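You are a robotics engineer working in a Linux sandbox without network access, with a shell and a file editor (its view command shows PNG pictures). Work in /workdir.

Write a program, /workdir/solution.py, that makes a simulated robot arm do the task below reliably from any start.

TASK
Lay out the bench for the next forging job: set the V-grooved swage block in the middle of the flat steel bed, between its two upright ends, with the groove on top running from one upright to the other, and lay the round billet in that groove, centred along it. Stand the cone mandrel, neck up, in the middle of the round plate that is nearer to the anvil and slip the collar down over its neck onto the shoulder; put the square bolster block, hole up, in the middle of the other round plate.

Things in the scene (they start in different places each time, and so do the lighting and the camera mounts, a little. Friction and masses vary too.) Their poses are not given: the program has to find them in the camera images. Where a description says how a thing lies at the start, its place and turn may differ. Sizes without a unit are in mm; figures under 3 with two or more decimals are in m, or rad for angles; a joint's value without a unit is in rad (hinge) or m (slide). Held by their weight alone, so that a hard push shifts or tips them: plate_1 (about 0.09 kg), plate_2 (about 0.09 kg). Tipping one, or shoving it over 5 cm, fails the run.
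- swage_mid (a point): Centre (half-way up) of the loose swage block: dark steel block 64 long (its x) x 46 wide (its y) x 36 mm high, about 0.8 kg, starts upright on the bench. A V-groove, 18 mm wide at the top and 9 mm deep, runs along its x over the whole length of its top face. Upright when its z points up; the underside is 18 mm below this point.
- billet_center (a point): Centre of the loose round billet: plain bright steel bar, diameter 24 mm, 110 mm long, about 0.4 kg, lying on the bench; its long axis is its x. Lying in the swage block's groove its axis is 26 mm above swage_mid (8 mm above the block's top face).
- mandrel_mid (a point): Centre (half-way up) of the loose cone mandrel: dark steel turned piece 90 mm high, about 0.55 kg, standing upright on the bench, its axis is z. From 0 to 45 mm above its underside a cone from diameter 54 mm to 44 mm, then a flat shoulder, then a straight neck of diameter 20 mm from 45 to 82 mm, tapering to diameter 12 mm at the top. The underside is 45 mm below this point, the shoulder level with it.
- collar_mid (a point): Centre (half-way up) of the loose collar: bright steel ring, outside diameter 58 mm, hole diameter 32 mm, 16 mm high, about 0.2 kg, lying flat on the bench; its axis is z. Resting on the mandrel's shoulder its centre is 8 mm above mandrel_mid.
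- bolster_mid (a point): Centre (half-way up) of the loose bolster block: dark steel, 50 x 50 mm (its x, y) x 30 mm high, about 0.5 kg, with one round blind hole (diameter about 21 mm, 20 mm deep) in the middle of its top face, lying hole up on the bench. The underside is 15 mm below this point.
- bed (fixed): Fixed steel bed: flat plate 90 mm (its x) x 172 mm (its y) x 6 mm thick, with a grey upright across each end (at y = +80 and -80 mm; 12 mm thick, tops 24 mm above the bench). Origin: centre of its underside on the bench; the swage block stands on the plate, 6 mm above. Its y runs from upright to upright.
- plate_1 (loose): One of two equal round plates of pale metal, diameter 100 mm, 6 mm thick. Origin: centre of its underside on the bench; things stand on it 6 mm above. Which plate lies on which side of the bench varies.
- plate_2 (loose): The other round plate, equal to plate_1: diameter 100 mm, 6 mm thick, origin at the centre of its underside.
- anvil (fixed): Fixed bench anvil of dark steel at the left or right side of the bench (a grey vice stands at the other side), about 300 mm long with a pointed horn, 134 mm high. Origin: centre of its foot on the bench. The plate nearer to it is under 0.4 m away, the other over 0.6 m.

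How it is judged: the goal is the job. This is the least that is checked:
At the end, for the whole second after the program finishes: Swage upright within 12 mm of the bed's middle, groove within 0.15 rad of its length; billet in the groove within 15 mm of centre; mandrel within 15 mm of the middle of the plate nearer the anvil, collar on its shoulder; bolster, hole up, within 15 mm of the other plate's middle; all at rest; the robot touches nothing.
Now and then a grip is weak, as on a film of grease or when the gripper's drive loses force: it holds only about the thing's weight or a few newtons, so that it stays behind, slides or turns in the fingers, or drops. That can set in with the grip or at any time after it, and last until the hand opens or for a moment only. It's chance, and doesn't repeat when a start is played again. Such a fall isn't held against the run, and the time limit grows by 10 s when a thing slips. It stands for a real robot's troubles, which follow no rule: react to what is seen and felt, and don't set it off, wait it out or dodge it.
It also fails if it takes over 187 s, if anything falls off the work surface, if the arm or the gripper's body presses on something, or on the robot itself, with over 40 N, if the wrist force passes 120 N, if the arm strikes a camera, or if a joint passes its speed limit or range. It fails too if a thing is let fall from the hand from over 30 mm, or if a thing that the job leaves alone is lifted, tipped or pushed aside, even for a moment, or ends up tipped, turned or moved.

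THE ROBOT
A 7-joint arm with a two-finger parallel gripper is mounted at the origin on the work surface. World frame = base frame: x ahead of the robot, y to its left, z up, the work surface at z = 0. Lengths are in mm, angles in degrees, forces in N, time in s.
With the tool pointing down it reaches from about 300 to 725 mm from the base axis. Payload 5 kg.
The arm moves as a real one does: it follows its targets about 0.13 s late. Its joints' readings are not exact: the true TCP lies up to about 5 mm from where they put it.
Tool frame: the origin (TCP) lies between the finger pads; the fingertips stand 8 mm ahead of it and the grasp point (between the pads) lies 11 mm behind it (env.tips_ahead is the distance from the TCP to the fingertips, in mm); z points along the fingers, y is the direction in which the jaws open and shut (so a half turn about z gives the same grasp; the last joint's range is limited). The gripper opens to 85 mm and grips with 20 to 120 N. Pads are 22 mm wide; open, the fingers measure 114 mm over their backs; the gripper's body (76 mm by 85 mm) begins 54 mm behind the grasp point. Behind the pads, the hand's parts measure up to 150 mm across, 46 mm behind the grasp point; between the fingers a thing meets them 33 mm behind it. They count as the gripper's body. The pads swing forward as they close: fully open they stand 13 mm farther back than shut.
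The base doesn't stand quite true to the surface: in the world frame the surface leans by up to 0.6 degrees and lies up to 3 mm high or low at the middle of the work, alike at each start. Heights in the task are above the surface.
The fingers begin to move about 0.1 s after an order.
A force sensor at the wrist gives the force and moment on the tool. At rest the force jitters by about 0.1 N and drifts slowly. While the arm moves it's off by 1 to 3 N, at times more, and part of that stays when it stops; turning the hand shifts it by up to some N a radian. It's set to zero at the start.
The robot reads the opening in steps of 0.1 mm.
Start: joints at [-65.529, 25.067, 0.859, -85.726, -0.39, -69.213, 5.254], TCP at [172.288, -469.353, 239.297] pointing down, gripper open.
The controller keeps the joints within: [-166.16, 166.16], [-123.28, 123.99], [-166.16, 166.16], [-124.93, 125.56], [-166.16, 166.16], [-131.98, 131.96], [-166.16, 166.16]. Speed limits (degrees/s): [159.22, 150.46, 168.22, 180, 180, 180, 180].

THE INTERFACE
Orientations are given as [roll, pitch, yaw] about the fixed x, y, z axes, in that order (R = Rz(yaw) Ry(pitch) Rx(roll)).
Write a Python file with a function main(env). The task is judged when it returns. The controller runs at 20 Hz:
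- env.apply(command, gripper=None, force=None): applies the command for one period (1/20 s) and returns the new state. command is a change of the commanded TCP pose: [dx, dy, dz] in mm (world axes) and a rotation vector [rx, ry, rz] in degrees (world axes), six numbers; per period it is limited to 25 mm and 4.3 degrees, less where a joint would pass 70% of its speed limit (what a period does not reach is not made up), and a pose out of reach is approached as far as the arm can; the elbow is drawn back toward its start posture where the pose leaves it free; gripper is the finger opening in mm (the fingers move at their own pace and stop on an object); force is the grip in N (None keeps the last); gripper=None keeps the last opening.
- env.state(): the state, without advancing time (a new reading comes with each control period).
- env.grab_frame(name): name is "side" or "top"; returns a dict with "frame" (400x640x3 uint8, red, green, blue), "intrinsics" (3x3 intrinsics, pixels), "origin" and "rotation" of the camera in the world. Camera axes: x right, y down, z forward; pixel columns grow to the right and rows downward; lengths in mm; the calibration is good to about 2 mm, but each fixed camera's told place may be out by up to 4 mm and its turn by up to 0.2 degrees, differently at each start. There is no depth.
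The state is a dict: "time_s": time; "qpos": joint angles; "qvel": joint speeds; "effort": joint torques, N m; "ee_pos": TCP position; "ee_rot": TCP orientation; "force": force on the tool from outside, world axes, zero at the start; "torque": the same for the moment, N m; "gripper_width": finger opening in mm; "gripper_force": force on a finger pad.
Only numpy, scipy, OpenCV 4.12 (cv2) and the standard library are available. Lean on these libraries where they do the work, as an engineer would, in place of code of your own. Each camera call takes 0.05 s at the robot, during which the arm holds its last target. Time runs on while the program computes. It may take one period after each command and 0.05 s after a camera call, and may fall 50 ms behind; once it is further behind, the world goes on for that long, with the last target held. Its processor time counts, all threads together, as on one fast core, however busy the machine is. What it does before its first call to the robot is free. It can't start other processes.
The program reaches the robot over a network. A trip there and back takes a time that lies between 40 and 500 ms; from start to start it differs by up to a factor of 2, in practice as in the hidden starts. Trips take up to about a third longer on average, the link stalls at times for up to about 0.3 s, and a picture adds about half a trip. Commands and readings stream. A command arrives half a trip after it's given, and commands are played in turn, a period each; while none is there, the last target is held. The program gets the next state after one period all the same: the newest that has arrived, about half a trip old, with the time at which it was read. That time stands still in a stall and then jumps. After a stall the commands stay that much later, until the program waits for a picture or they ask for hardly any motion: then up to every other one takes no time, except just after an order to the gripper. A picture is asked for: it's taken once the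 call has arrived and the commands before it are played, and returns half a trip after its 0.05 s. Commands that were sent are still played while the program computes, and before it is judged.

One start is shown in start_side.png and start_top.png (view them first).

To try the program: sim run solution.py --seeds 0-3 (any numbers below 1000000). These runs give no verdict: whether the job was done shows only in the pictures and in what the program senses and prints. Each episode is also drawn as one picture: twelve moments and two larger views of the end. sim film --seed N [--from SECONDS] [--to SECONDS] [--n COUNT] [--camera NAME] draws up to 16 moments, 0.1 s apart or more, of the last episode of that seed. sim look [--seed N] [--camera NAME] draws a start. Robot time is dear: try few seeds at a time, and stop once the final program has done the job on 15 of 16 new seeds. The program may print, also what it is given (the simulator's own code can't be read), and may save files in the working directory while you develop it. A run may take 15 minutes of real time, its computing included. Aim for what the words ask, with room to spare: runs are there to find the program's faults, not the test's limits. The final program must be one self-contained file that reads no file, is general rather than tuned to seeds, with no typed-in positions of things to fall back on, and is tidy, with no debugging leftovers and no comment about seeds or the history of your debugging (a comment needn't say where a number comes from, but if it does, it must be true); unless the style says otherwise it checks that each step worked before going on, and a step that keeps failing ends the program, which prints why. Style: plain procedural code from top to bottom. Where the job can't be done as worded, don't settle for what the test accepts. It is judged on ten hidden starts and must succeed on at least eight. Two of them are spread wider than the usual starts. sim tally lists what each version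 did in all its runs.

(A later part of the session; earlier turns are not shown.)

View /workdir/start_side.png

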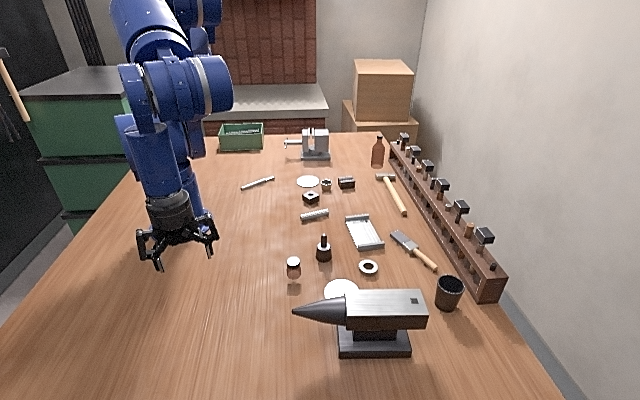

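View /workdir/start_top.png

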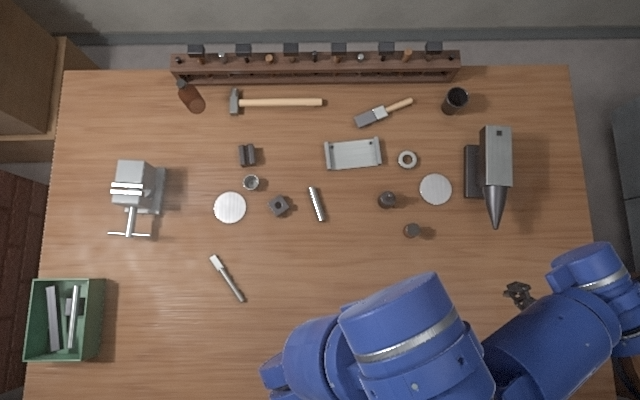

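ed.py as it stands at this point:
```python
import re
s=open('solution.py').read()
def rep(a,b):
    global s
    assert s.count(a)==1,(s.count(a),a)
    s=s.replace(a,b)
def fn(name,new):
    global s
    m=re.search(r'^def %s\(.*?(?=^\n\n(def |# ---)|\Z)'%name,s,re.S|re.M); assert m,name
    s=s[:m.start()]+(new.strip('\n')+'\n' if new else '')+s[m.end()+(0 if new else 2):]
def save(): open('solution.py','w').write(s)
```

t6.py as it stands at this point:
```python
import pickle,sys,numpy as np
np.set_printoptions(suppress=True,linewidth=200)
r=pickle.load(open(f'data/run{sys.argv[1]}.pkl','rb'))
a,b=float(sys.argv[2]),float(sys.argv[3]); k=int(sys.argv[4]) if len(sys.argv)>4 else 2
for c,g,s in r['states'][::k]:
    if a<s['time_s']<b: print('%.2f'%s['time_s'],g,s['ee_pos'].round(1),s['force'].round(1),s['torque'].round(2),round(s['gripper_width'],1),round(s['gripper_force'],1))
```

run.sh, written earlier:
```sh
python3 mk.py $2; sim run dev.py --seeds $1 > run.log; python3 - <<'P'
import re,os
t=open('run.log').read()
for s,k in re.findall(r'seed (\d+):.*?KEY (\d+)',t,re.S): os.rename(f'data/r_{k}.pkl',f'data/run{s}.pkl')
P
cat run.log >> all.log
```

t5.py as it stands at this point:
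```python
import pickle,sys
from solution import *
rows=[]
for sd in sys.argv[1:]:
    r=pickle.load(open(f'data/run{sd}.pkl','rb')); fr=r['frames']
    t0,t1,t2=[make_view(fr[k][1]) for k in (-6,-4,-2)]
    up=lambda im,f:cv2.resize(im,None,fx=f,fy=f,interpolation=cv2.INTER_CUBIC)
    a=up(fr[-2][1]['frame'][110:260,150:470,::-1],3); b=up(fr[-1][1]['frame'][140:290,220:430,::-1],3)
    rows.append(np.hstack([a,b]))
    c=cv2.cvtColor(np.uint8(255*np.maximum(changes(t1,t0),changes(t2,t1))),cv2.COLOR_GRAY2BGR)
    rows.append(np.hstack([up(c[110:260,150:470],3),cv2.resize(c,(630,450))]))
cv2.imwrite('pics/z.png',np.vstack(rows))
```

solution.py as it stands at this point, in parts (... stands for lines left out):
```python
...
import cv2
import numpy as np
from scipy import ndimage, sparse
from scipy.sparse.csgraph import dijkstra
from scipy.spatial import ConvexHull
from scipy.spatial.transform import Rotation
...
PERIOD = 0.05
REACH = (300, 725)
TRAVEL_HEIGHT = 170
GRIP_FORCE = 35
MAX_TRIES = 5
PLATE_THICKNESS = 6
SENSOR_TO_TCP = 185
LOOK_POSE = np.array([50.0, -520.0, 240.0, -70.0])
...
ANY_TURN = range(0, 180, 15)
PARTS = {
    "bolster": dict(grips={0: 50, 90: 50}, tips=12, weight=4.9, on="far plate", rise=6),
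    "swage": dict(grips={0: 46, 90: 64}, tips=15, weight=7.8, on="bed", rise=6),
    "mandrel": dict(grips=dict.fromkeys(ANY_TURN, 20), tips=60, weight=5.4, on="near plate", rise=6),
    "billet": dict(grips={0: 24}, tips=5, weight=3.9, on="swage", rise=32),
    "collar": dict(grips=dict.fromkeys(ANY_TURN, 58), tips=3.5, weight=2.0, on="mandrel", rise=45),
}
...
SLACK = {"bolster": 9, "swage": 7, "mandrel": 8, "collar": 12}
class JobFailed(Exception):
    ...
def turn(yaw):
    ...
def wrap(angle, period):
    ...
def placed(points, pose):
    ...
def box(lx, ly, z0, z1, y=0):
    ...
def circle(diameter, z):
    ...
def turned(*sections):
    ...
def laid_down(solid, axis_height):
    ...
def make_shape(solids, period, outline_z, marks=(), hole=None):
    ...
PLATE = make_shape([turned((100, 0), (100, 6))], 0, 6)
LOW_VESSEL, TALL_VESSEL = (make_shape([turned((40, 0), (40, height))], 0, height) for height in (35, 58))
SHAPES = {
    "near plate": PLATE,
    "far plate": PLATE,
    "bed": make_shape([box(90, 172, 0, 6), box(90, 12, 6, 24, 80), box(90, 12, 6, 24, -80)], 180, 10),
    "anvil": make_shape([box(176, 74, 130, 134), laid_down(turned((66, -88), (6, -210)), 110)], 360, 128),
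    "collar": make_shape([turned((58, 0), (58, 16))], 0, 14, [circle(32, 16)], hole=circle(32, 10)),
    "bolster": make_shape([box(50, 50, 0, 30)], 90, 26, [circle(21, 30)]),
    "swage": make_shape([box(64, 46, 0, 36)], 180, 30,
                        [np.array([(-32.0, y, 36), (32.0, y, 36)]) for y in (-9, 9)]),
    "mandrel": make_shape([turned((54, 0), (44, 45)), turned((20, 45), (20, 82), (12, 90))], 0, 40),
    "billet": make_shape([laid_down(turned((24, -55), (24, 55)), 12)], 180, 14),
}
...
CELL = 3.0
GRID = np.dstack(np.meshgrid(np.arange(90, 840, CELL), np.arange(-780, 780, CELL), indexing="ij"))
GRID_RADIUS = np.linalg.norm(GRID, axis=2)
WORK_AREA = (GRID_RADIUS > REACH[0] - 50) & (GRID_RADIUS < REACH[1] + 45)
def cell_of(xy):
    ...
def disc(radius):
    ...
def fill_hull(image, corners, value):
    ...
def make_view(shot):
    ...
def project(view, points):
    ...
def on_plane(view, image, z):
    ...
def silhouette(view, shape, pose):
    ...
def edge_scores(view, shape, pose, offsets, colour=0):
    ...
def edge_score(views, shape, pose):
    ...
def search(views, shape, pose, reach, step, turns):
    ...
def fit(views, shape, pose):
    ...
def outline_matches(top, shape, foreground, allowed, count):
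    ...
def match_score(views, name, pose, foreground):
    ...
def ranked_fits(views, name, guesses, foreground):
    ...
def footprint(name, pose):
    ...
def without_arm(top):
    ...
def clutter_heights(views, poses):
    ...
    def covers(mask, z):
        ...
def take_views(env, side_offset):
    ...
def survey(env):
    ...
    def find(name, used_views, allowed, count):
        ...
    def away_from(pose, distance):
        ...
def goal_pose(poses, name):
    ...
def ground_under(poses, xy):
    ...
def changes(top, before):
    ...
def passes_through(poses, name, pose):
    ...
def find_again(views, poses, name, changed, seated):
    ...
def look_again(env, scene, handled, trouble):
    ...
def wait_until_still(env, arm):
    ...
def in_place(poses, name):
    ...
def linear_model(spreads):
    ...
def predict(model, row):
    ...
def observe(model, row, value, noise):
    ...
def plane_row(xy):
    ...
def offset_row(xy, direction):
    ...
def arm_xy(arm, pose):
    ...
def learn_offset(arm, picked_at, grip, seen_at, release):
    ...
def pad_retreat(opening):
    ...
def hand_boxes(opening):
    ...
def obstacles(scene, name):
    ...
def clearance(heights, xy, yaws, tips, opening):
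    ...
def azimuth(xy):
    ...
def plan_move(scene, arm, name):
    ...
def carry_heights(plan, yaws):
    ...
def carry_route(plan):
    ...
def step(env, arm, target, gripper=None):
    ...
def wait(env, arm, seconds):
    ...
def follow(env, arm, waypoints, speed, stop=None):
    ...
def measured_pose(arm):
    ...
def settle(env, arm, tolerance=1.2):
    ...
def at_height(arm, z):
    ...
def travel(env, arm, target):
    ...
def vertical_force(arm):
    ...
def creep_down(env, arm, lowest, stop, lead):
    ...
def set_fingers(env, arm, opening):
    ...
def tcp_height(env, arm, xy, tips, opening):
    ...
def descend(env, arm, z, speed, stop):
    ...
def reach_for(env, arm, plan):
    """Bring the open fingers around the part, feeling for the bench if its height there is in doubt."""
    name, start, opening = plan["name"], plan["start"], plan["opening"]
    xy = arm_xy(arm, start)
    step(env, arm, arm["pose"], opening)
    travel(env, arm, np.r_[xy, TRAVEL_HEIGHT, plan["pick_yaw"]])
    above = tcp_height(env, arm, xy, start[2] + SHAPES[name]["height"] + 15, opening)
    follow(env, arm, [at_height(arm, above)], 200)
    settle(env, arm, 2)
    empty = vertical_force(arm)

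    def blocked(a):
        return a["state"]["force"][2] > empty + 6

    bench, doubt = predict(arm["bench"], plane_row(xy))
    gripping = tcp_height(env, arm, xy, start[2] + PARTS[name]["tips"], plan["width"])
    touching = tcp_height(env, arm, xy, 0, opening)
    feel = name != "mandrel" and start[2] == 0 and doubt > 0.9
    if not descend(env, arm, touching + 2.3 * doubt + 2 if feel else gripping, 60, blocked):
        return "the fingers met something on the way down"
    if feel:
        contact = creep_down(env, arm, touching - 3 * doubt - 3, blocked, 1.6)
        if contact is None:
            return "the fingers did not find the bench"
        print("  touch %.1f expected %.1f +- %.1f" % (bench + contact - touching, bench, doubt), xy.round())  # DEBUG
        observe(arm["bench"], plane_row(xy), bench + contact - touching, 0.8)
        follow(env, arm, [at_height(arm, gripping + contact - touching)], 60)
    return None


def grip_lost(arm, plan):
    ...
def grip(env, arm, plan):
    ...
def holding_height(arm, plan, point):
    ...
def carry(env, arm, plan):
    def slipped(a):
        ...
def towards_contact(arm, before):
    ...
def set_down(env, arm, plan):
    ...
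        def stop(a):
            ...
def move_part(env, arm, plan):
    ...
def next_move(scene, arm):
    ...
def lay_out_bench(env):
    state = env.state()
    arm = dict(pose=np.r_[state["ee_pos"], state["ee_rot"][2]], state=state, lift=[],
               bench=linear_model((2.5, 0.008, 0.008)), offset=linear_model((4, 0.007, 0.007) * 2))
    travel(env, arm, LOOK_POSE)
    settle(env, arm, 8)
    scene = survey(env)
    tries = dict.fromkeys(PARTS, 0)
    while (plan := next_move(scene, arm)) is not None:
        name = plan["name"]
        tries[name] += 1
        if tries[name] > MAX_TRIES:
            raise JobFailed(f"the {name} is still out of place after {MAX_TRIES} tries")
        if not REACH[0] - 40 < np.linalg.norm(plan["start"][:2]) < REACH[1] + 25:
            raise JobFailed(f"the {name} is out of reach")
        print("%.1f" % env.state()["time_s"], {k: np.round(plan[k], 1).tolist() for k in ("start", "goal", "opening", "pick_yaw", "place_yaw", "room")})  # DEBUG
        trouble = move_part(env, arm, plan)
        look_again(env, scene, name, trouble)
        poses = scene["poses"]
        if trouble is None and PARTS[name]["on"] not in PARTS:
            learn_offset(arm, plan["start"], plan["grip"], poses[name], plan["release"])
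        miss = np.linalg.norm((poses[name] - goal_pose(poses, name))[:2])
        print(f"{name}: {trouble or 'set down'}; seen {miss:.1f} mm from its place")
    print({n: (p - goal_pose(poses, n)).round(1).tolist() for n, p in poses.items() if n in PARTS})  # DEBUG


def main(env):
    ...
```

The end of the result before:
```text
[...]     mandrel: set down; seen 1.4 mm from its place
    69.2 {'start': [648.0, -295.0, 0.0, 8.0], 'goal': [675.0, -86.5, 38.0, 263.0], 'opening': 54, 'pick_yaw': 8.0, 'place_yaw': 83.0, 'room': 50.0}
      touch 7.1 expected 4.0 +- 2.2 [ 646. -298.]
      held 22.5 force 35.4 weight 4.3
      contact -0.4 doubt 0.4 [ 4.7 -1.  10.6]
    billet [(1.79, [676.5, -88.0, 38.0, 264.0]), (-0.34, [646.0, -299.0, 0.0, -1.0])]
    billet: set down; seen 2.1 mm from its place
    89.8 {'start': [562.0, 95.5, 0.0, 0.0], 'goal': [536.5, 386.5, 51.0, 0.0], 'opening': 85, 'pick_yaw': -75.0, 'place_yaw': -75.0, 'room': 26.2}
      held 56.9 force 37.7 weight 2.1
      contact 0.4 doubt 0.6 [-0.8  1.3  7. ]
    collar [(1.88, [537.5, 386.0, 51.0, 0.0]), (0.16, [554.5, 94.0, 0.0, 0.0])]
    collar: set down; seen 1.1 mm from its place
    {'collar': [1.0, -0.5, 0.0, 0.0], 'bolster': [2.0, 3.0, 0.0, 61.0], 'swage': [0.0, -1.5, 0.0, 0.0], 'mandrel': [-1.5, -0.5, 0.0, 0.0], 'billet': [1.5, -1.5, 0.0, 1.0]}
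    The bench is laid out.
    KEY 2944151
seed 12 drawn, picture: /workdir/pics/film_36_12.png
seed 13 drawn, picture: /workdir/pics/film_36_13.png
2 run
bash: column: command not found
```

```bash
cd /workdir; python3 - <<'E'
import pickle,numpy as np
np.set_printoptions(suppress=True,linewidth=200)
for sd in (12,13):
    r=pickle.load(open(f'data/run{sd}.pkl','rb'))
    for c,g,s in r['states'][::2]:
        if np.abs(s['qvel']).max()>85: print(sd,'%.1f'%s['time_s'],s['ee_pos'].round(),s['ee_rot'].round(),s['qpos'].round(),s['qvel'].round())
    q=np.array([s['qpos'] for _,_,s in r['states']]);print(q.min(0).round(),q.max(0).round())
E
python3 - <<'E'
from ed import *
rep("(2.5, 0.008, 0.008)","(2.5, 0.009, 0.01)"); rep("bench + contact - touching, 0.8)","bench + contact - touching, 1.0)"); rep("doubt > 0.9","doubt > 1.0")
save()
E
cat > inj.txt <<'E'
            import sys
            fr=sys._getframe(2); up=fr.f_back
            if fr.f_code.co_name=='follow' and up.f_code.co_name=='carry' and len(fr.f_locals['path'])>4:
                nm=up.f_locals['plan']['name']; done=rec.setdefault('done',[])
                if nm not in done and nm in DROP and fr.f_locals['t']>DROP[nm]*fr.f_locals['times'][-1]:
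                    done.append(nm); rec['open']=3; g=up.f_locals['plan']['held']+3; print('INJECT',nm,env.state()['time_s'],env.state()['ee_pos'].round())
            if rec.get('open',0)>0:
                rec['open']-=1
                if rec['open']==0: g=0
E
sed -i 's/^_main=main/DROP=dict(mandrel=.5,billet=.4,swage=.4)\n_main=main/' mk.py; bash run.sh 5-6 inj.txt; grep -v -e "route z" -e offset run.log
```

View /workdir/pics/film_34_17.png

```text
12 111.7 [ 384. -288.  177.] [ 180.   -0. -138.] [-30.  27.  -2. -94.   1. -59. 106.] [-45.  -2.  10.   7.  -5.  -9. -88.]
12 111.8 [ 350. -337.  187.] [ 180.   -0. -128.] [-39.  27.  -0. -93.  -0. -61.  89.] [ -60.   -3.   12.   10.   -6.  -12. -116.]
12 112.0 [ 308. -384.  196.] [ 180.   -0. -119.] [-47.  27.   1. -91.  -1. -62.  73.] [ -43.   -1.    8.    8.   -4.  -11. -103.]
12 112.1 [ 272. -416.  203.] [ 180.    0. -109.] [-54.  26.   3. -90.  -1. -64.  59.] [ -58.   -1.   10.   12.   -5.  -13. -119.]
12 112.2 [ 235. -443.  210.] [ 180.    0. -102.] [-60.  26.   4. -89.  -2. -65.  47.] [ -60.   -1.   10.   12.   -4.  -13. -121.]
12 112.3 [ 199. -465.  216.] [180.   0. -95.] [-65.  26.   4. -88.  -2. -66.  35.] [ -58.   -0.    9.   12.   -4.  -13. -121.]
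12 112.4 [ 154. -487.  223.] [180.   0. -88.] [-71.  26.   5. -86.  -3. -68.  22.] [ -56.    0.    8.   12.   -4.  -13. -118.]
12 112.5 [ 117. -501.  228.] [180.   0. -82.] [-76.  26.   6. -85.  -3. -69.  12.] [ -50.   -0.    7.   11.   -3.  -11. -102.]
[ -85.   25.  -13. -111.  -24.  -89.  -30.] [ 51.  66.  31. -33.   8. -32. 147.]
13 30.8 [ 116. -503.  232.] [180.   0. -81.] [-68.  30.  -6. -81.   3. -70.   7.] [44. -0. -4. -8.  2.  8. 91.]
13 30.9 [ 158. -488.  227.] [180.   0. -88.] [-63.  30.  -7. -82.   4. -69.  18.] [ 56.  -0.  -9. -10.   5.  10. 109.]
13 31.0 [ 195. -470.  223.] [180.   0. -93.] [-57.  30.  -8. -82.   4. -68.  28.] [ 56.  -0.  -8. -10.   5.   9. 106.]
13 31.1 [ 234. -449.  218.] [ 180.    0. -100.] [-52.  30.  -9. -83.   5. -67.  39.] [ 56.  -0.  -8. -10.   5.  10. 113.]
13 31.2 [ 271. -423.  214.] [ 180.   -0. -107.] [-46.  30. -10. -84.   5. -66.  50.] [ 58.   0.  -9. -10.   6.  10. 116.]
13 31.3 [ 306. -394.  210.] [-180.   -0. -114.] [-40.  30. -11. -85.   6. -65.  62.] [ 59.   0.  -9. -10.   6.  10. 117.]
13 31.4 [ 341. -358.  205.] [-180.   -0. -121.] [-34.  30. -12. -86.   6. -64.  75.] [ 60.   1. -10.  -9.   6.  10. 117.]
13 31.5 [ 368. -326.  200.] [-180.    0. -128.] [-28.  30. -12. -87.   7. -63.  86.] [ 60.   2. -10.  -9.   7.  10. 118.]
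13 31.6 [ 393. -288.  194.] [-180.    0. -135.] [-22.  30. -13. -88.   8. -62.  97.] [ 61.   3. -10.  -9.   7.  10. 119.]
13 31.7 [ 415. -248.  189.] [-180.    0. -142.] [-16.  31. -14. -89.   8. -61. 109.] [ 60.   3. -10.  -9.   7.  10. 114.]
13 31.8 [ 430. -212.  184.] [-180.    0. -148.] [-11.  31. -15. -90.   9. -60. 119.] [53.  3. -8. -8.  6.  8. 99.]
[ -82.   21.  -19. -124.  -22.  -86.  -81.] [ 36.  65.  28. -42.  11. -27. 145.]
seed 5: ran (179.36 s, 3.72 s of it while the program computed)
  peaks (forces smoothed over 0.04 s; joint_speed as a share of its limit): {'wrist_N': 29.83, 'joint_speed': 0.5}
  printed:
    3.0 {'start': [504.0, 22.0, 0.0, 44.0], 'goal': [499.5, -334.5, 6.0, 0.0], 'opening': 80, 'pick_yaw': -46.0, 'place_yaw': -46.0, 'room': 38.7}
      touch 2.5 expected 0.0 +- 2.5 [504.  22.]
      held 49.3 force 37.0 weight 4.4
      contact 3.9 doubt 3.6 [-0.6  3.6 24. ]
    bolster [(2.36, [498.5, -334.5, 6.0, 43.0]), (1.42, [499.5, -334.5, 6.0, 6.0]), (-0.09, [508.5, 14.5, 0.0, 35.0])]
    bolster: set down; seen 1.0 mm from its place
    25.0 {'start': [366.5, 218.5, 0.0, 13.0], 'goal': [684.5, -100.5, 6.0, 92.0], 'opening': 85, 'pick_yaw': -77.0, 'place_yaw': 2.0, 'room': 39.5}
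      touch 0.2 expected 2.4 +- 2.5 [366. 219.]
      held 63.4 force 40.1 weight 7.2
    INJECT swage 39.7083 [429. 105.  50.]
    swage [(1.99, [469.5, 42.0, 0.0, 48.0]), (0.02, [359.0, 221.0, 0.0, 17.0]), (-0.04, [686.5, -100.5, 6.0, 89.0])]
    swage: it slipped out on the way; seen 257.9 mm from its place
    45.4 {'start': [469.5, 42.0, 0.0, 48.0], 'goal': [684.5, -100.5, 6.0, 92.0], 'opening': 76, 'pick_yaw': -132.0, 'place_yaw': -88.0, 'room': 43.0}
      held 45.4 force 36.8 weight 7.7
      contact 1.8 doubt 1.4 [-0.3  1.   6.4]
    swage [(2.07, [682.5, -95.0, 6.0, 91.0]), (2.06, [682.5, -94.5, 6.0, 91.0]), (1.18, [651.0, -121.5, 6.0, 92.0])]
    swage: set down; seen 5.9 mm from its place
    63.1 {'start': [466.0, -118.5, 0.0, 0.0], 'goal': [545.0, 342.0, 6.0, 0.0], 'opening': 50, 'pick_yaw': -30.0, 'place_yaw': -30.0, 'room': 50.0}
      held 18.6 force 34.3 weight 5.2
    INJECT mandrel 70.9583 [441.  57. 106.]
    mandrel [(1.61, [447.5, 141.0, 0.0, 0.0]), (0.06, [553.0, 350.0, 6.0, 0.0]), (-0.14, [477.5, -109.0, 0.0, 0.0])]
    mandrel: it slipped out on the way; seen 223.4 mm from its place
    76.7 {'start': [447.5, 141.0, 0.0, 0.0], 'goal': [545.0, 342.0, 6.0, 0.0], 'opening': 50, 'pick_yaw': -30.0, 'place_yaw': -30.0, 'room': 40.9}
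      held 18.6 force 34.6 weight 5.2
      contact 2.2 doubt 1.9 [-1.2 -1.   6.3]
    mandrel [(2.23, [545.5, 338.0, 6.0, 0.0]), (2.23, [545.5, 338.0, 6.0, 0.0]), (-0.12, [461.0, 140.5, 0.0, 0.0])]
    mandrel: set down; seen 4.0 mm from its place
    94.5 {'start': [647.5, 252.0, 0.0, 9.0], 'goal': [682.5, -95.0, 38.0, 91.0], 'opening': 54, 'pick_yaw': 9.0, 'place_yaw': 91.0, 'room': 44.2}
      touch 1.9 expected 1.2 +- 2.5 [651. 253.]
      held 22.5 force 35.1 weight 3.9
    INJECT billet 107.925 [652. 154.  40.]
      moving 105 27
      moving 115 34
      moving 79 17
      moving 66 20
      moving 92 25
      moving 107 29
      moving 82 21
      moving 90 21
      moving 93 18
      moving 89 21
      moving 100 21
      moving 104 23
    billet [(1.73, [607.5, 93.5, 0.0, 45.0]), (0.76, [687.0, -96.5, 38.0, 95.0]), (0.46, [202.0, 692.5, 0.0, 1.0])]
    billet: it slipped out on the way; seen 202.9 mm from its place
    122.5 {'start': [607.5, 93.5, 0.0, 45.0], 'goal': [682.5, -95.0, 38.0, 91.0], 'opening': 54, 'pick_yaw': -135.0, 'place_yaw': -89.0, 'room': 41.0}
      held 22.6 force 34.4 weight 3.9
      contact 2.1 doubt 1.0 [-0.7  1.6  8.2]
    billet [(1.83, [682.5, -91.5, 38.0, 93.0]), (0.69, [673.5, -173.5, 6.0, 154.0]), (-0.34, [614.5, 97.0, 0.0, 47.0])]
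    billet: set down; seen 3.5 mm from its place
    140.2 {'start': [610.0, -244.5, 0.0, 0.0], 'goal': [545.5, 338.0, 51.0, 0.0], 'opening': 85, 'pick_yaw': -60.0, 'place_yaw': -60.0, 'room': 15.5}
      touch 6.2 expected 3.5 +- 2.1 [ 613. -247.]
      held 55.6 force 37.4 weight 2.2
      contact None doubt 1.4 [-1.2 -0.4  4.7]
      moving 81 26
      moving 95 28
      moving 111 26
      moving 86 23
      moving 84 21
      moving 87 24
      moving 65 18
      moving 66 16
      moving 80 17
      moving 74 18
      moving 95 12
      moving 91 25
    collar [(1.51, [548.0, 338.5, 51.0, 0.0]), (0.23, [604.0, -248.0, 0.0, 0.0])]
    collar: it did not touch down; seen 2.5 mm from its place
    {'collar': [2.5, 0.5, 0.0, 0.0], 'bolster': [-1.0, 0.0, 0.0, 43.0], 'swage': [-2.0, 5.5, 0.0, -1.0], 'mandrel': [-0.5, -5.0, 0.0, 0.0], 'billet': [0.0, 3.5, 0.0, 2.0]}
    The bench is laid out.
    KEY 2700758
seed 6: ran (155.14 s, 4.05 s of it while the program computed)
  peaks (forces smoothed over 0.04 s; joint_speed as a share of its limit): {'wrist_N': 35.49, 'joint_speed': 0.69}
  printed:
    2.6 {'start': [618.0, -317.5, 0.0, 25.0], 'goal': [464.0, 329.5, 6.0, 0.0], 'opening': 80, 'pick_yaw': -65.0, 'place_yaw': -65.0, 'room': 20.1}
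      touch 7.0 expected 0.0 +- 4.2 [ 618. -318.]
      held 49.3 force 37.1 weight 5.1
      contact 1.6 doubt 4.2 [-5.6  0.8 29. ]
    bolster [(1.87, [461.5, 325.5, 6.0, 28.0]), (1.64, [458.0, 323.5, 6.0, 11.0]), (1.57, [466.5, 310.5, 6.0, 21.0])]
    bolster: set down; seen 4.5 mm from its place
    28.2 {'start': [407.0, -124.5, 0.0, 24.0], 'goal': [682.0, 111.0, 6.0, 94.0], 'opening': 76, 'pick_yaw': -156.0, 'place_yaw': -86.0, 'room': 49.5}
      touch 3.4 expected 3.6 +- 2.0 [ 410. -124.]
      held 45.4 force 37.0 weight 9.1
    INJECT swage 39.4583 [480. -50.  51.]
    swage [(1.61, [514.0, -4.0, 0.0, 53.0]), (0.05, [687.0, 111.5, 6.0, 97.0]), (-0.13, [401.0, -125.5, 0.0, 15.0])]
    swage: it slipped out on the way; seen 203.6 mm from its place
    45.1 {'start': [514.0, -4.0, 0.0, 53.0], 'goal': [682.0, 111.0, 6.0, 94.0], 'opening': 85, 'pick_yaw': -37.0, 'place_yaw': 4.0, 'room': 50.0}
      touch 3.1 expected 2.3 +- 1.5 [517.  -3.]
      held 63.3 force 40.4 weight 8.1
      contact 0.8 doubt 1.3 [-7.7 -0.1  6.8]
    swage [(1.9, [680.5, 113.0, 6.0, 96.0]), (1.37, [674.0, 122.0, 6.0, 2.0]), (1.07, [690.0, 86.5, 6.0, 61.0])]
    swage: set down; seen 2.5 mm from its place
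    66.5 {'start': [575.5, 287.5, 0.0, 0.0], 'goal': [493.0, -319.5, 6.0, 0.0], 'opening': 50, 'pick_yaw': -75.0, 'place_yaw': -75.0, 'room': 50.0}
      held 18.6 force 36.2 weight 4.8
    INJECT mandrel 76.0917 [580.   0. 107.]
    mandrel [(1.58, [601.5, -57.0, 0.0, 0.0]), (-0.01, [502.0, -330.0, 6.0, 0.0]), (-0.02, [573.5, 289.0, 0.0, 0.0])]
    mandrel: it slipped out on the way; seen 283.8 mm from its place
    80.3 {'start': [601.5, -57.0, 0.0, 0.0], 'goal': [493.5, -319.5, 6.0, 0.0], 'opening': 50, 'pick_yaw': -75.0, 'place_yaw': -75.0, 'room': 50.0}
      held 18.6 force 35.4 weight 4.7
      contact -0.1 doubt 1.5 [0.5 1.5 6.5]
    mandrel [(2.13, [496.5, -321.0, 6.0, 0.0]), (2.13, [496.5, -321.0, 6.0, 0.0]), (-0.05, [610.5, -65.0, 0.0, 0.0])]
    mandrel: set down; seen 3.8 mm from its place
    96.2 {'start': [458.5, 72.0, 0.0, 60.0], 'goal': [680.5, 113.0, 38.0, 96.0], 'opening': 54, 'pick_yaw': -120.0, 'place_yaw': -84.0, 'room': 50.0}
      touch 1.7 expected 1.8 +- 1.0 [461.  74.]
      held 22.6 force 34.4 weight 4.6
    INJECT billet 106.8667 [515.  78.  44.]
      moving 11 0
    billet [(1.7, [603.5, 90.0, 0.0, 78.0]), (0.72, [688.0, 115.5, 38.0, 92.0]), (-0.3, [460.0, 66.5, 0.0, 71.0])]
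    billet: it slipped out on the way; seen 80.4 mm from its place
    113.0 {'start': [376.5, 203.0, 0.0, 0.0], 'goal': [496.5, -321.0, 51.0, 0.0], 'opening': 85, 'pick_yaw': -75.0, 'place_yaw': -75.0, 'room': 29.5}
      touch 0.4 expected -0.0 +- 1.1 [379. 206.]
      held 55.8 force 37.4 weight 1.8
      contact 0.3 doubt 1.3 [-0.3  1.   6.3]
    collar [(1.9, [496.0, -321.5, 51.0, 0.0]), (0.2, [371.5, 209.5, 0.0, 0.0])]
    collar: set down; seen 0.7 mm from its place
    135.9 {'start': [603.5, 90.0, 0.0, 78.0], 'goal': [680.5, 113.0, 38.0, 96.0], 'opening': 54, 'pick_yaw': -102.0, 'place_yaw': -84.0, 'room': -6.7}
      touch 2.8 expected 2.4 +- 1.1 [607.  90.]
      held 22.5 force 34.5 weight 4.7
      contact 4.9 doubt 0.4 [-2.5  2.2 24.7]
    billet [(1.99, [680.0, 113.0, 38.0, 95.0]), (-0.15, [609.0, 82.5, 0.0, 81.0])]
    billet: set down; seen 0.5 mm from its place
    {'collar': [-0.5, -0.5, 0.0, 0.0], 'bolster': [-2.5, -4.0, 0.0, 28.0], 'swage': [-1.5, 2.0, 0.0, 2.0], 'mandrel': [3.5, -1.5, 0.0, 0.0], 'billet': [-0.5, 0.0, 0.0, -1.0]}
    The bench is laid out.
    KEY 2981249
seed 5 drawn, picture: /workdir/pics/film_38_5.png
seed 6 drawn, picture: /workdir/pics/film_38_6.png
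2 run
```

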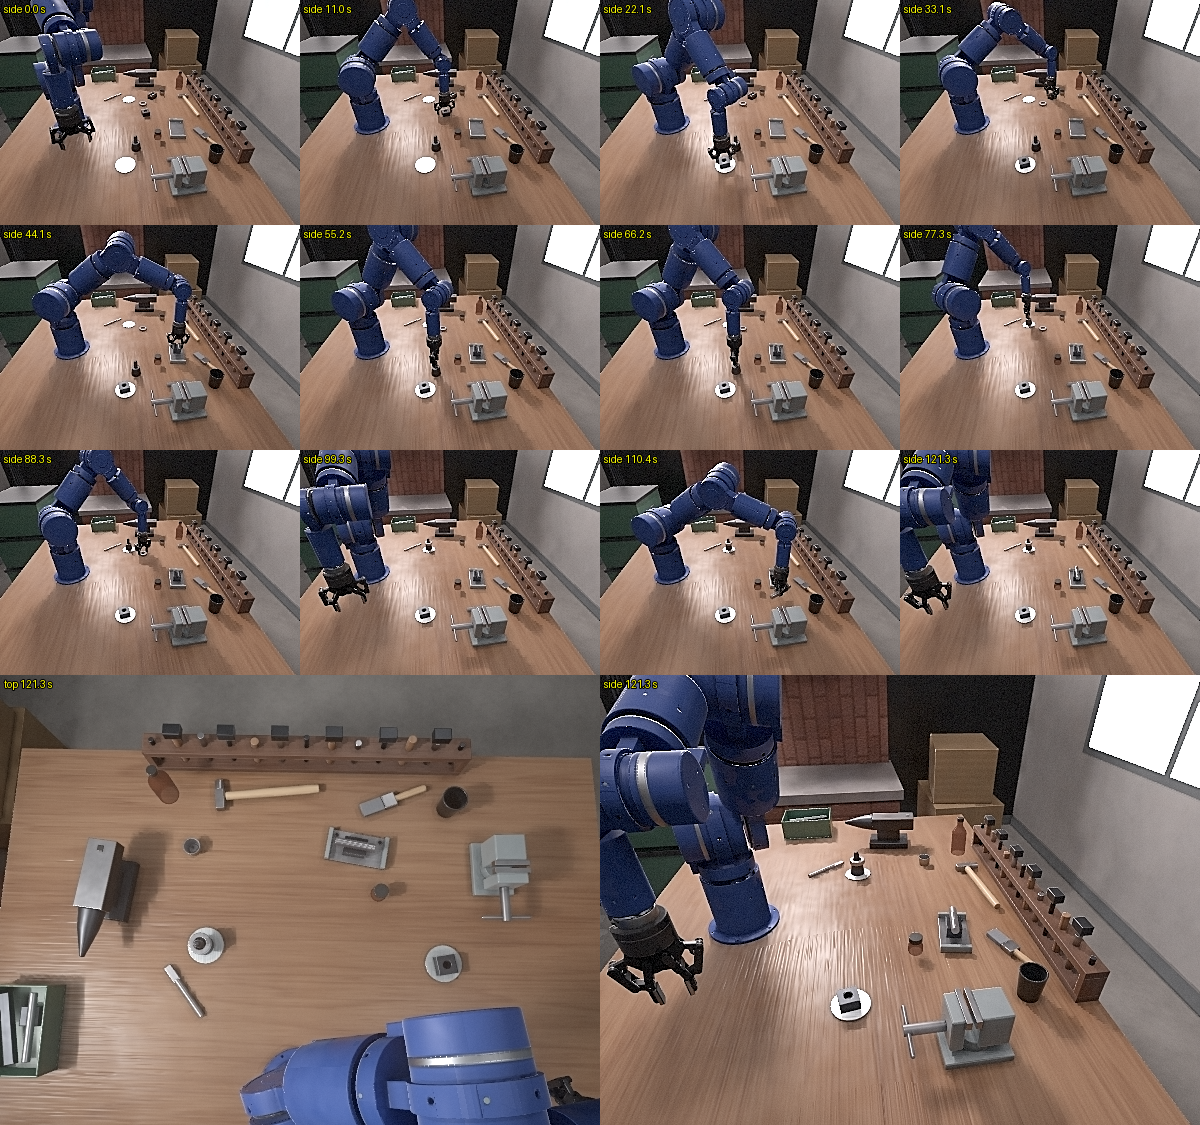

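```bash
cd /workdir; python3 t6.py 5 157 168 5; python3 t6.py 6 140 146 5; sim film --seed 6 --from 139 --to 152 --n 8 --camera side
```

```text
157.25 None [550.2 339.2  70.6] [-0.7 -0.  -1.8] [-0.    0.03  0.01] 55.6 37.5
157.50 None [549.5 339.4  65. ] [-0.6 -0.2 -2. ] [-0.01  0.03  0.01] 55.6 37.5
157.75 None [550.  338.5  64.7] [-0.2  0.  -1.8] [-0.01  0.02  0.02] 55.6 37.5
158.01 None [550.4 338.8  64.7] [-0.2 -0.2 -1.8] [0.   0.03 0.01] 55.6 37.5
158.27 None [550.6 338.6  64.4] [-0.6 -0.2 -1.9] [-0.01  0.03  0.02] 55.6 37.5
158.51 None [550.1 338.4  63.2] [-0.3  0.3 -2. ] [-0.    0.02  0.01] 55.6 37.5
158.76 None [550.2 338.5  62.8] [-0.6  0.2 -1.8] [0.01 0.02 0.01] 55.6 37.5
159.02 None [550.6 338.8  62. ] [-0.3 -0.1 -1.8] [0.   0.02 0.02] 55.6 37.5
159.25 None [550.2 338.6  61.3] [-0.7 -0.  -1.9] [-0.    0.03  0.02] 55.6 37.5
159.51 None [550.1 338.7  60.4] [-0.5 -0.1 -2. ] [-0.01  0.02  0.02] 55.6 37.5
159.77 None [550.3 338.9  59.7] [-0.7 -0.2 -2. ] [-0.01  0.03  0.02] 55.6 37.5
160.01 None [550.5 339.1  59.4] [-1.1 -0.5  4. ] [-0.1   0.16  0.02] 55.6 38.1
160.26 None [550.2 339.   58.3] [0.2 0.3 4.1] [ 0.09 -0.14  0.02] 55.6 39.7
160.49 None [550.2 339.   57.9] [-0.5 -0.2  4.7] [-0.03  0.02  0.01] 55.6 40.4
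160.76 None [550.  339.   56.7] [0.3 0.4 4.7] [ 0.11 -0.15  0.03] 55.6 42.2
160.98 None [550.1 338.9  56.3] [-1.6  0.1  4.6] [0.04 0.2  0.01] 55.6 42.8
161.27 None [550.2 339.   55.2] [ 0.3 -0.   4.5] [ 0.02 -0.12  0.01] 55.6 44.5
161.51 None [550.2 339.   54.6] [-0.3 -0.2  4.9] [-0.01 -0.02  0.01] 55.6 45.5
161.77 None [550.1 339.1  53.7] [-1.2 -0.7  4.7] [-0.12  0.16  0.02] 55.6 46.7
162.02 None [550.1 339.2  52.8] [ 0.4 -0.1  4.5] [ 0.06 -0.14  0.01] 55.8 42.8
162.24 None [549.7 339.5  52. ] [-0.2 -0.9  4.3] [-0.1  -0.13  0.01] 55.8 42.7
162.51 None [549.5 339.8  51. ] [-0.9 -0.7  4.4] [-0.05  0.04  0.01] 55.8 42.7
162.75 None [549.5 339.8  50.2] [-1.2 -0.8  4.5] [-0.11  0.14  0.01] 55.8 42.7
163.01 None [549.7 339.8  49.2] [-1.2 -0.4  4.7] [-0.04  0.18  0.02] 55.8 42.6
163.25 None [549.7 339.9  48.4] [-1.3 -0.9  4.5] [-0.11  0.15  0.01] 55.9 42.7
163.50 None [549.5 339.8  47.7] [-0.7 -0.3  0.2] [-0.01  0.03  0.01] 74.0 0.0
163.74 None [549.5 339.9  47.7] [-0.6 -0.2  0.1] [-0.01  0.02  0.01] 74.0 0.0
164.01 None [545.5 335.4  57.6] [-0.1  0.  -1.9] [-0.01  0.05  0.01] 74.0 0.0
164.24 None [550.8 334.7 111.2] [-0.1 -0.4 -0. ] [-0.    0.01  0.02] 74.0 0.0
164.52 None [551.6 337.1 164.8] [-0.5 -0.2  0.3] [-0.01  0.03  0.01] 74.0 0.0
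164.77 None [550.7 337.3 169.9] [-1.   0.4  0.1] [0.03 0.05 0.01] 74.0 0.0
165.00 None [563.4 308.7 171.9] [-1.1  2.  -0.4] [0.05 0.05 0.02] 74.0 0.0
165.25 None [591.6 223.2 176.9] [-0.9 -0.   0.6] [ 0.05 -0.01  0.02] 74.0 0.0
165.51 None [612.1 104.2 183.8] [-1.1 -0.2  0.2] [ 0.   -0.02  0.  ] 74.0 0.0
165.76 None [609.6  -9.8 190.1] [ 0.2 -0.3  0.7] [ 0.   -0.01  0.01] 74.0 0.0
166.01 None [ 585.8 -121.6  196.7] [ 0.8 -1.6  0.4] [-0.01 -0.01  0.01] 74.0 0.0
166.25 None [ 542.8 -223.4  203.1] [ 0.8  0.4 -0.8] [-0.03 -0.02  0.  ] 74.0 0.0
166.51 None [ 476.6 -321.2  210.1] [ 0.1 -0.2  0.7] [-0.02 -0.02  0.  ] 74.0 0.0
166.76 None [ 394.7 -400.8  217.1] [ 0.  -1.1 -0.5] [-0.02 -0.01 -0.  ] 74.0 0.0
166.99 None [ 305.2 -458.7  223.7] [ 0.  -1.9  0.1] [-0.03 -0.02 -0.01] 74.0 0.0
167.26 None [ 191.4 -502.2  231.4] [-1.3 -1.5  0.8] [-0.04 -0.   -0.  ] 74.0 0.0
167.52 None [  90.6 -518.3  238.3] [-1.1 -0.3  0.3] [-0.02  0.06 -0.  ] 74.0 0.0
140.05 None [606.7  90.5  44.4] [ 2.1 -1.8  0.2] [-0.04 -0.07 -0.01] 53.9 0.0
140.28 None [608.7  90.5  42.8] [ 2.1 -1.7  0.5] [-0.05 -0.07 -0.03] 53.9 0.0
140.54 None [607.   90.2  24.5] [ 1.7 -1.9 -0.1] [-0.04 -0.06 -0.02] 53.9 0.0
140.80 None [606.1  90.   11.2] [ 1.8 -1.9 -0.6] [-0.04 -0.06 -0.03] 53.9 0.0
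141.04 None [606.5  90.   10.9] [ 2.  -1.7 -0. ] [-0.05 -0.07 -0.02] 53.9 0.0
141.29 None [607.   90.1  10.9] [ 2.1 -1.7 -0.2] [-0.04 -0.06 -0.02] 53.9 0.0
141.54 None [607.4  90.2  10.9] [ 1.3 -2.1 -0.3] [-0.09  0.1  -0.02] 53.9 0.3
141.80 None [607.   90.1  10.4] [ 2.1 -1.8 -0.1] [-0.04 -0.07 -0.02] 53.9 0.0
142.04 None [606.4  89.9   9.3] [ 1.9 -1.7 -0. ] [-0.04 -0.07 -0.02] 53.9 0.0
142.30 None [606.8  90.    8.7] [ 2.  -1.7 -0. ] [-0.04 -0.05 -0.02] 53.9 0.0
142.54 None [606.8  90.    7.9] [ 1.7 -1.4  0.3] [-0.03 -0.05 -0.02] 53.9 0.0
142.79 None [606.9  90.1   7.1] [ 1.7 -1.6  0.4] [-0.04 -0.   -0.02] 53.9 0.2
143.04 None [607.   90.    6.8] [-1.2 -1.  10.9] [-0.    0.26 -0.02] 53.9 5.3
143.28 None [607.   90.    6.7] [-2.6 -0.2 16.7] [ 0.08  0.37 -0.01] 53.9 8.4
143.54 None [606.2  89.7   7.8] [ 2.4 -1.4 -0.4] [-0.03 -0.07 -0.03] 53.9 0.0
143.80 None [606.2  89.3  14.1] [ 2.2 -1.5  0.2] [-0.05 -0.07 -0.03] 53.9 0.0
144.05 None [606.1  89.2  15.4] [ 2.  -1.6 -0.4] [-0.05 -0.07 -0.02] 53.9 0.0
144.30 None [606.   89.1  15.7] [ 2.1 -1.4 -0.4] [-0.04 -0.07 -0.02] 27.0 0.0
144.53 None [606.1  89.1  16. ] [ 2.4 -1.7 -3.1] [-0.08 -0.08 -0.02] 22.5 34.6
144.79 None [606.7  89.6  16.3] [ 2.2 -1.8 -4.6] [-0.06 -0.08 -0.02] 22.5 34.5
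145.03 None [606.9  89.7  21.9] [ 2.4 -2.  -4.2] [-0.1  -0.08 -0.02] 22.5 34.5
145.29 None [606.8  91.   23.2] [ 2.  -1.7 -4.5] [-0.06 -0.1  -0.02] 22.5 34.5
145.55 None [606.2  89.6  37.1] [ 2.8 -2.2 -4.6] [-0.09 -0.08 -0.02] 22.5 34.5
145.79 None [608.4  90.6  54.6] [ 2.5 -1.7 -3.4] [-0.06 -0.09 -0.03] 22.5 34.5
picture: /workdir/pics/part_0_6.png
```

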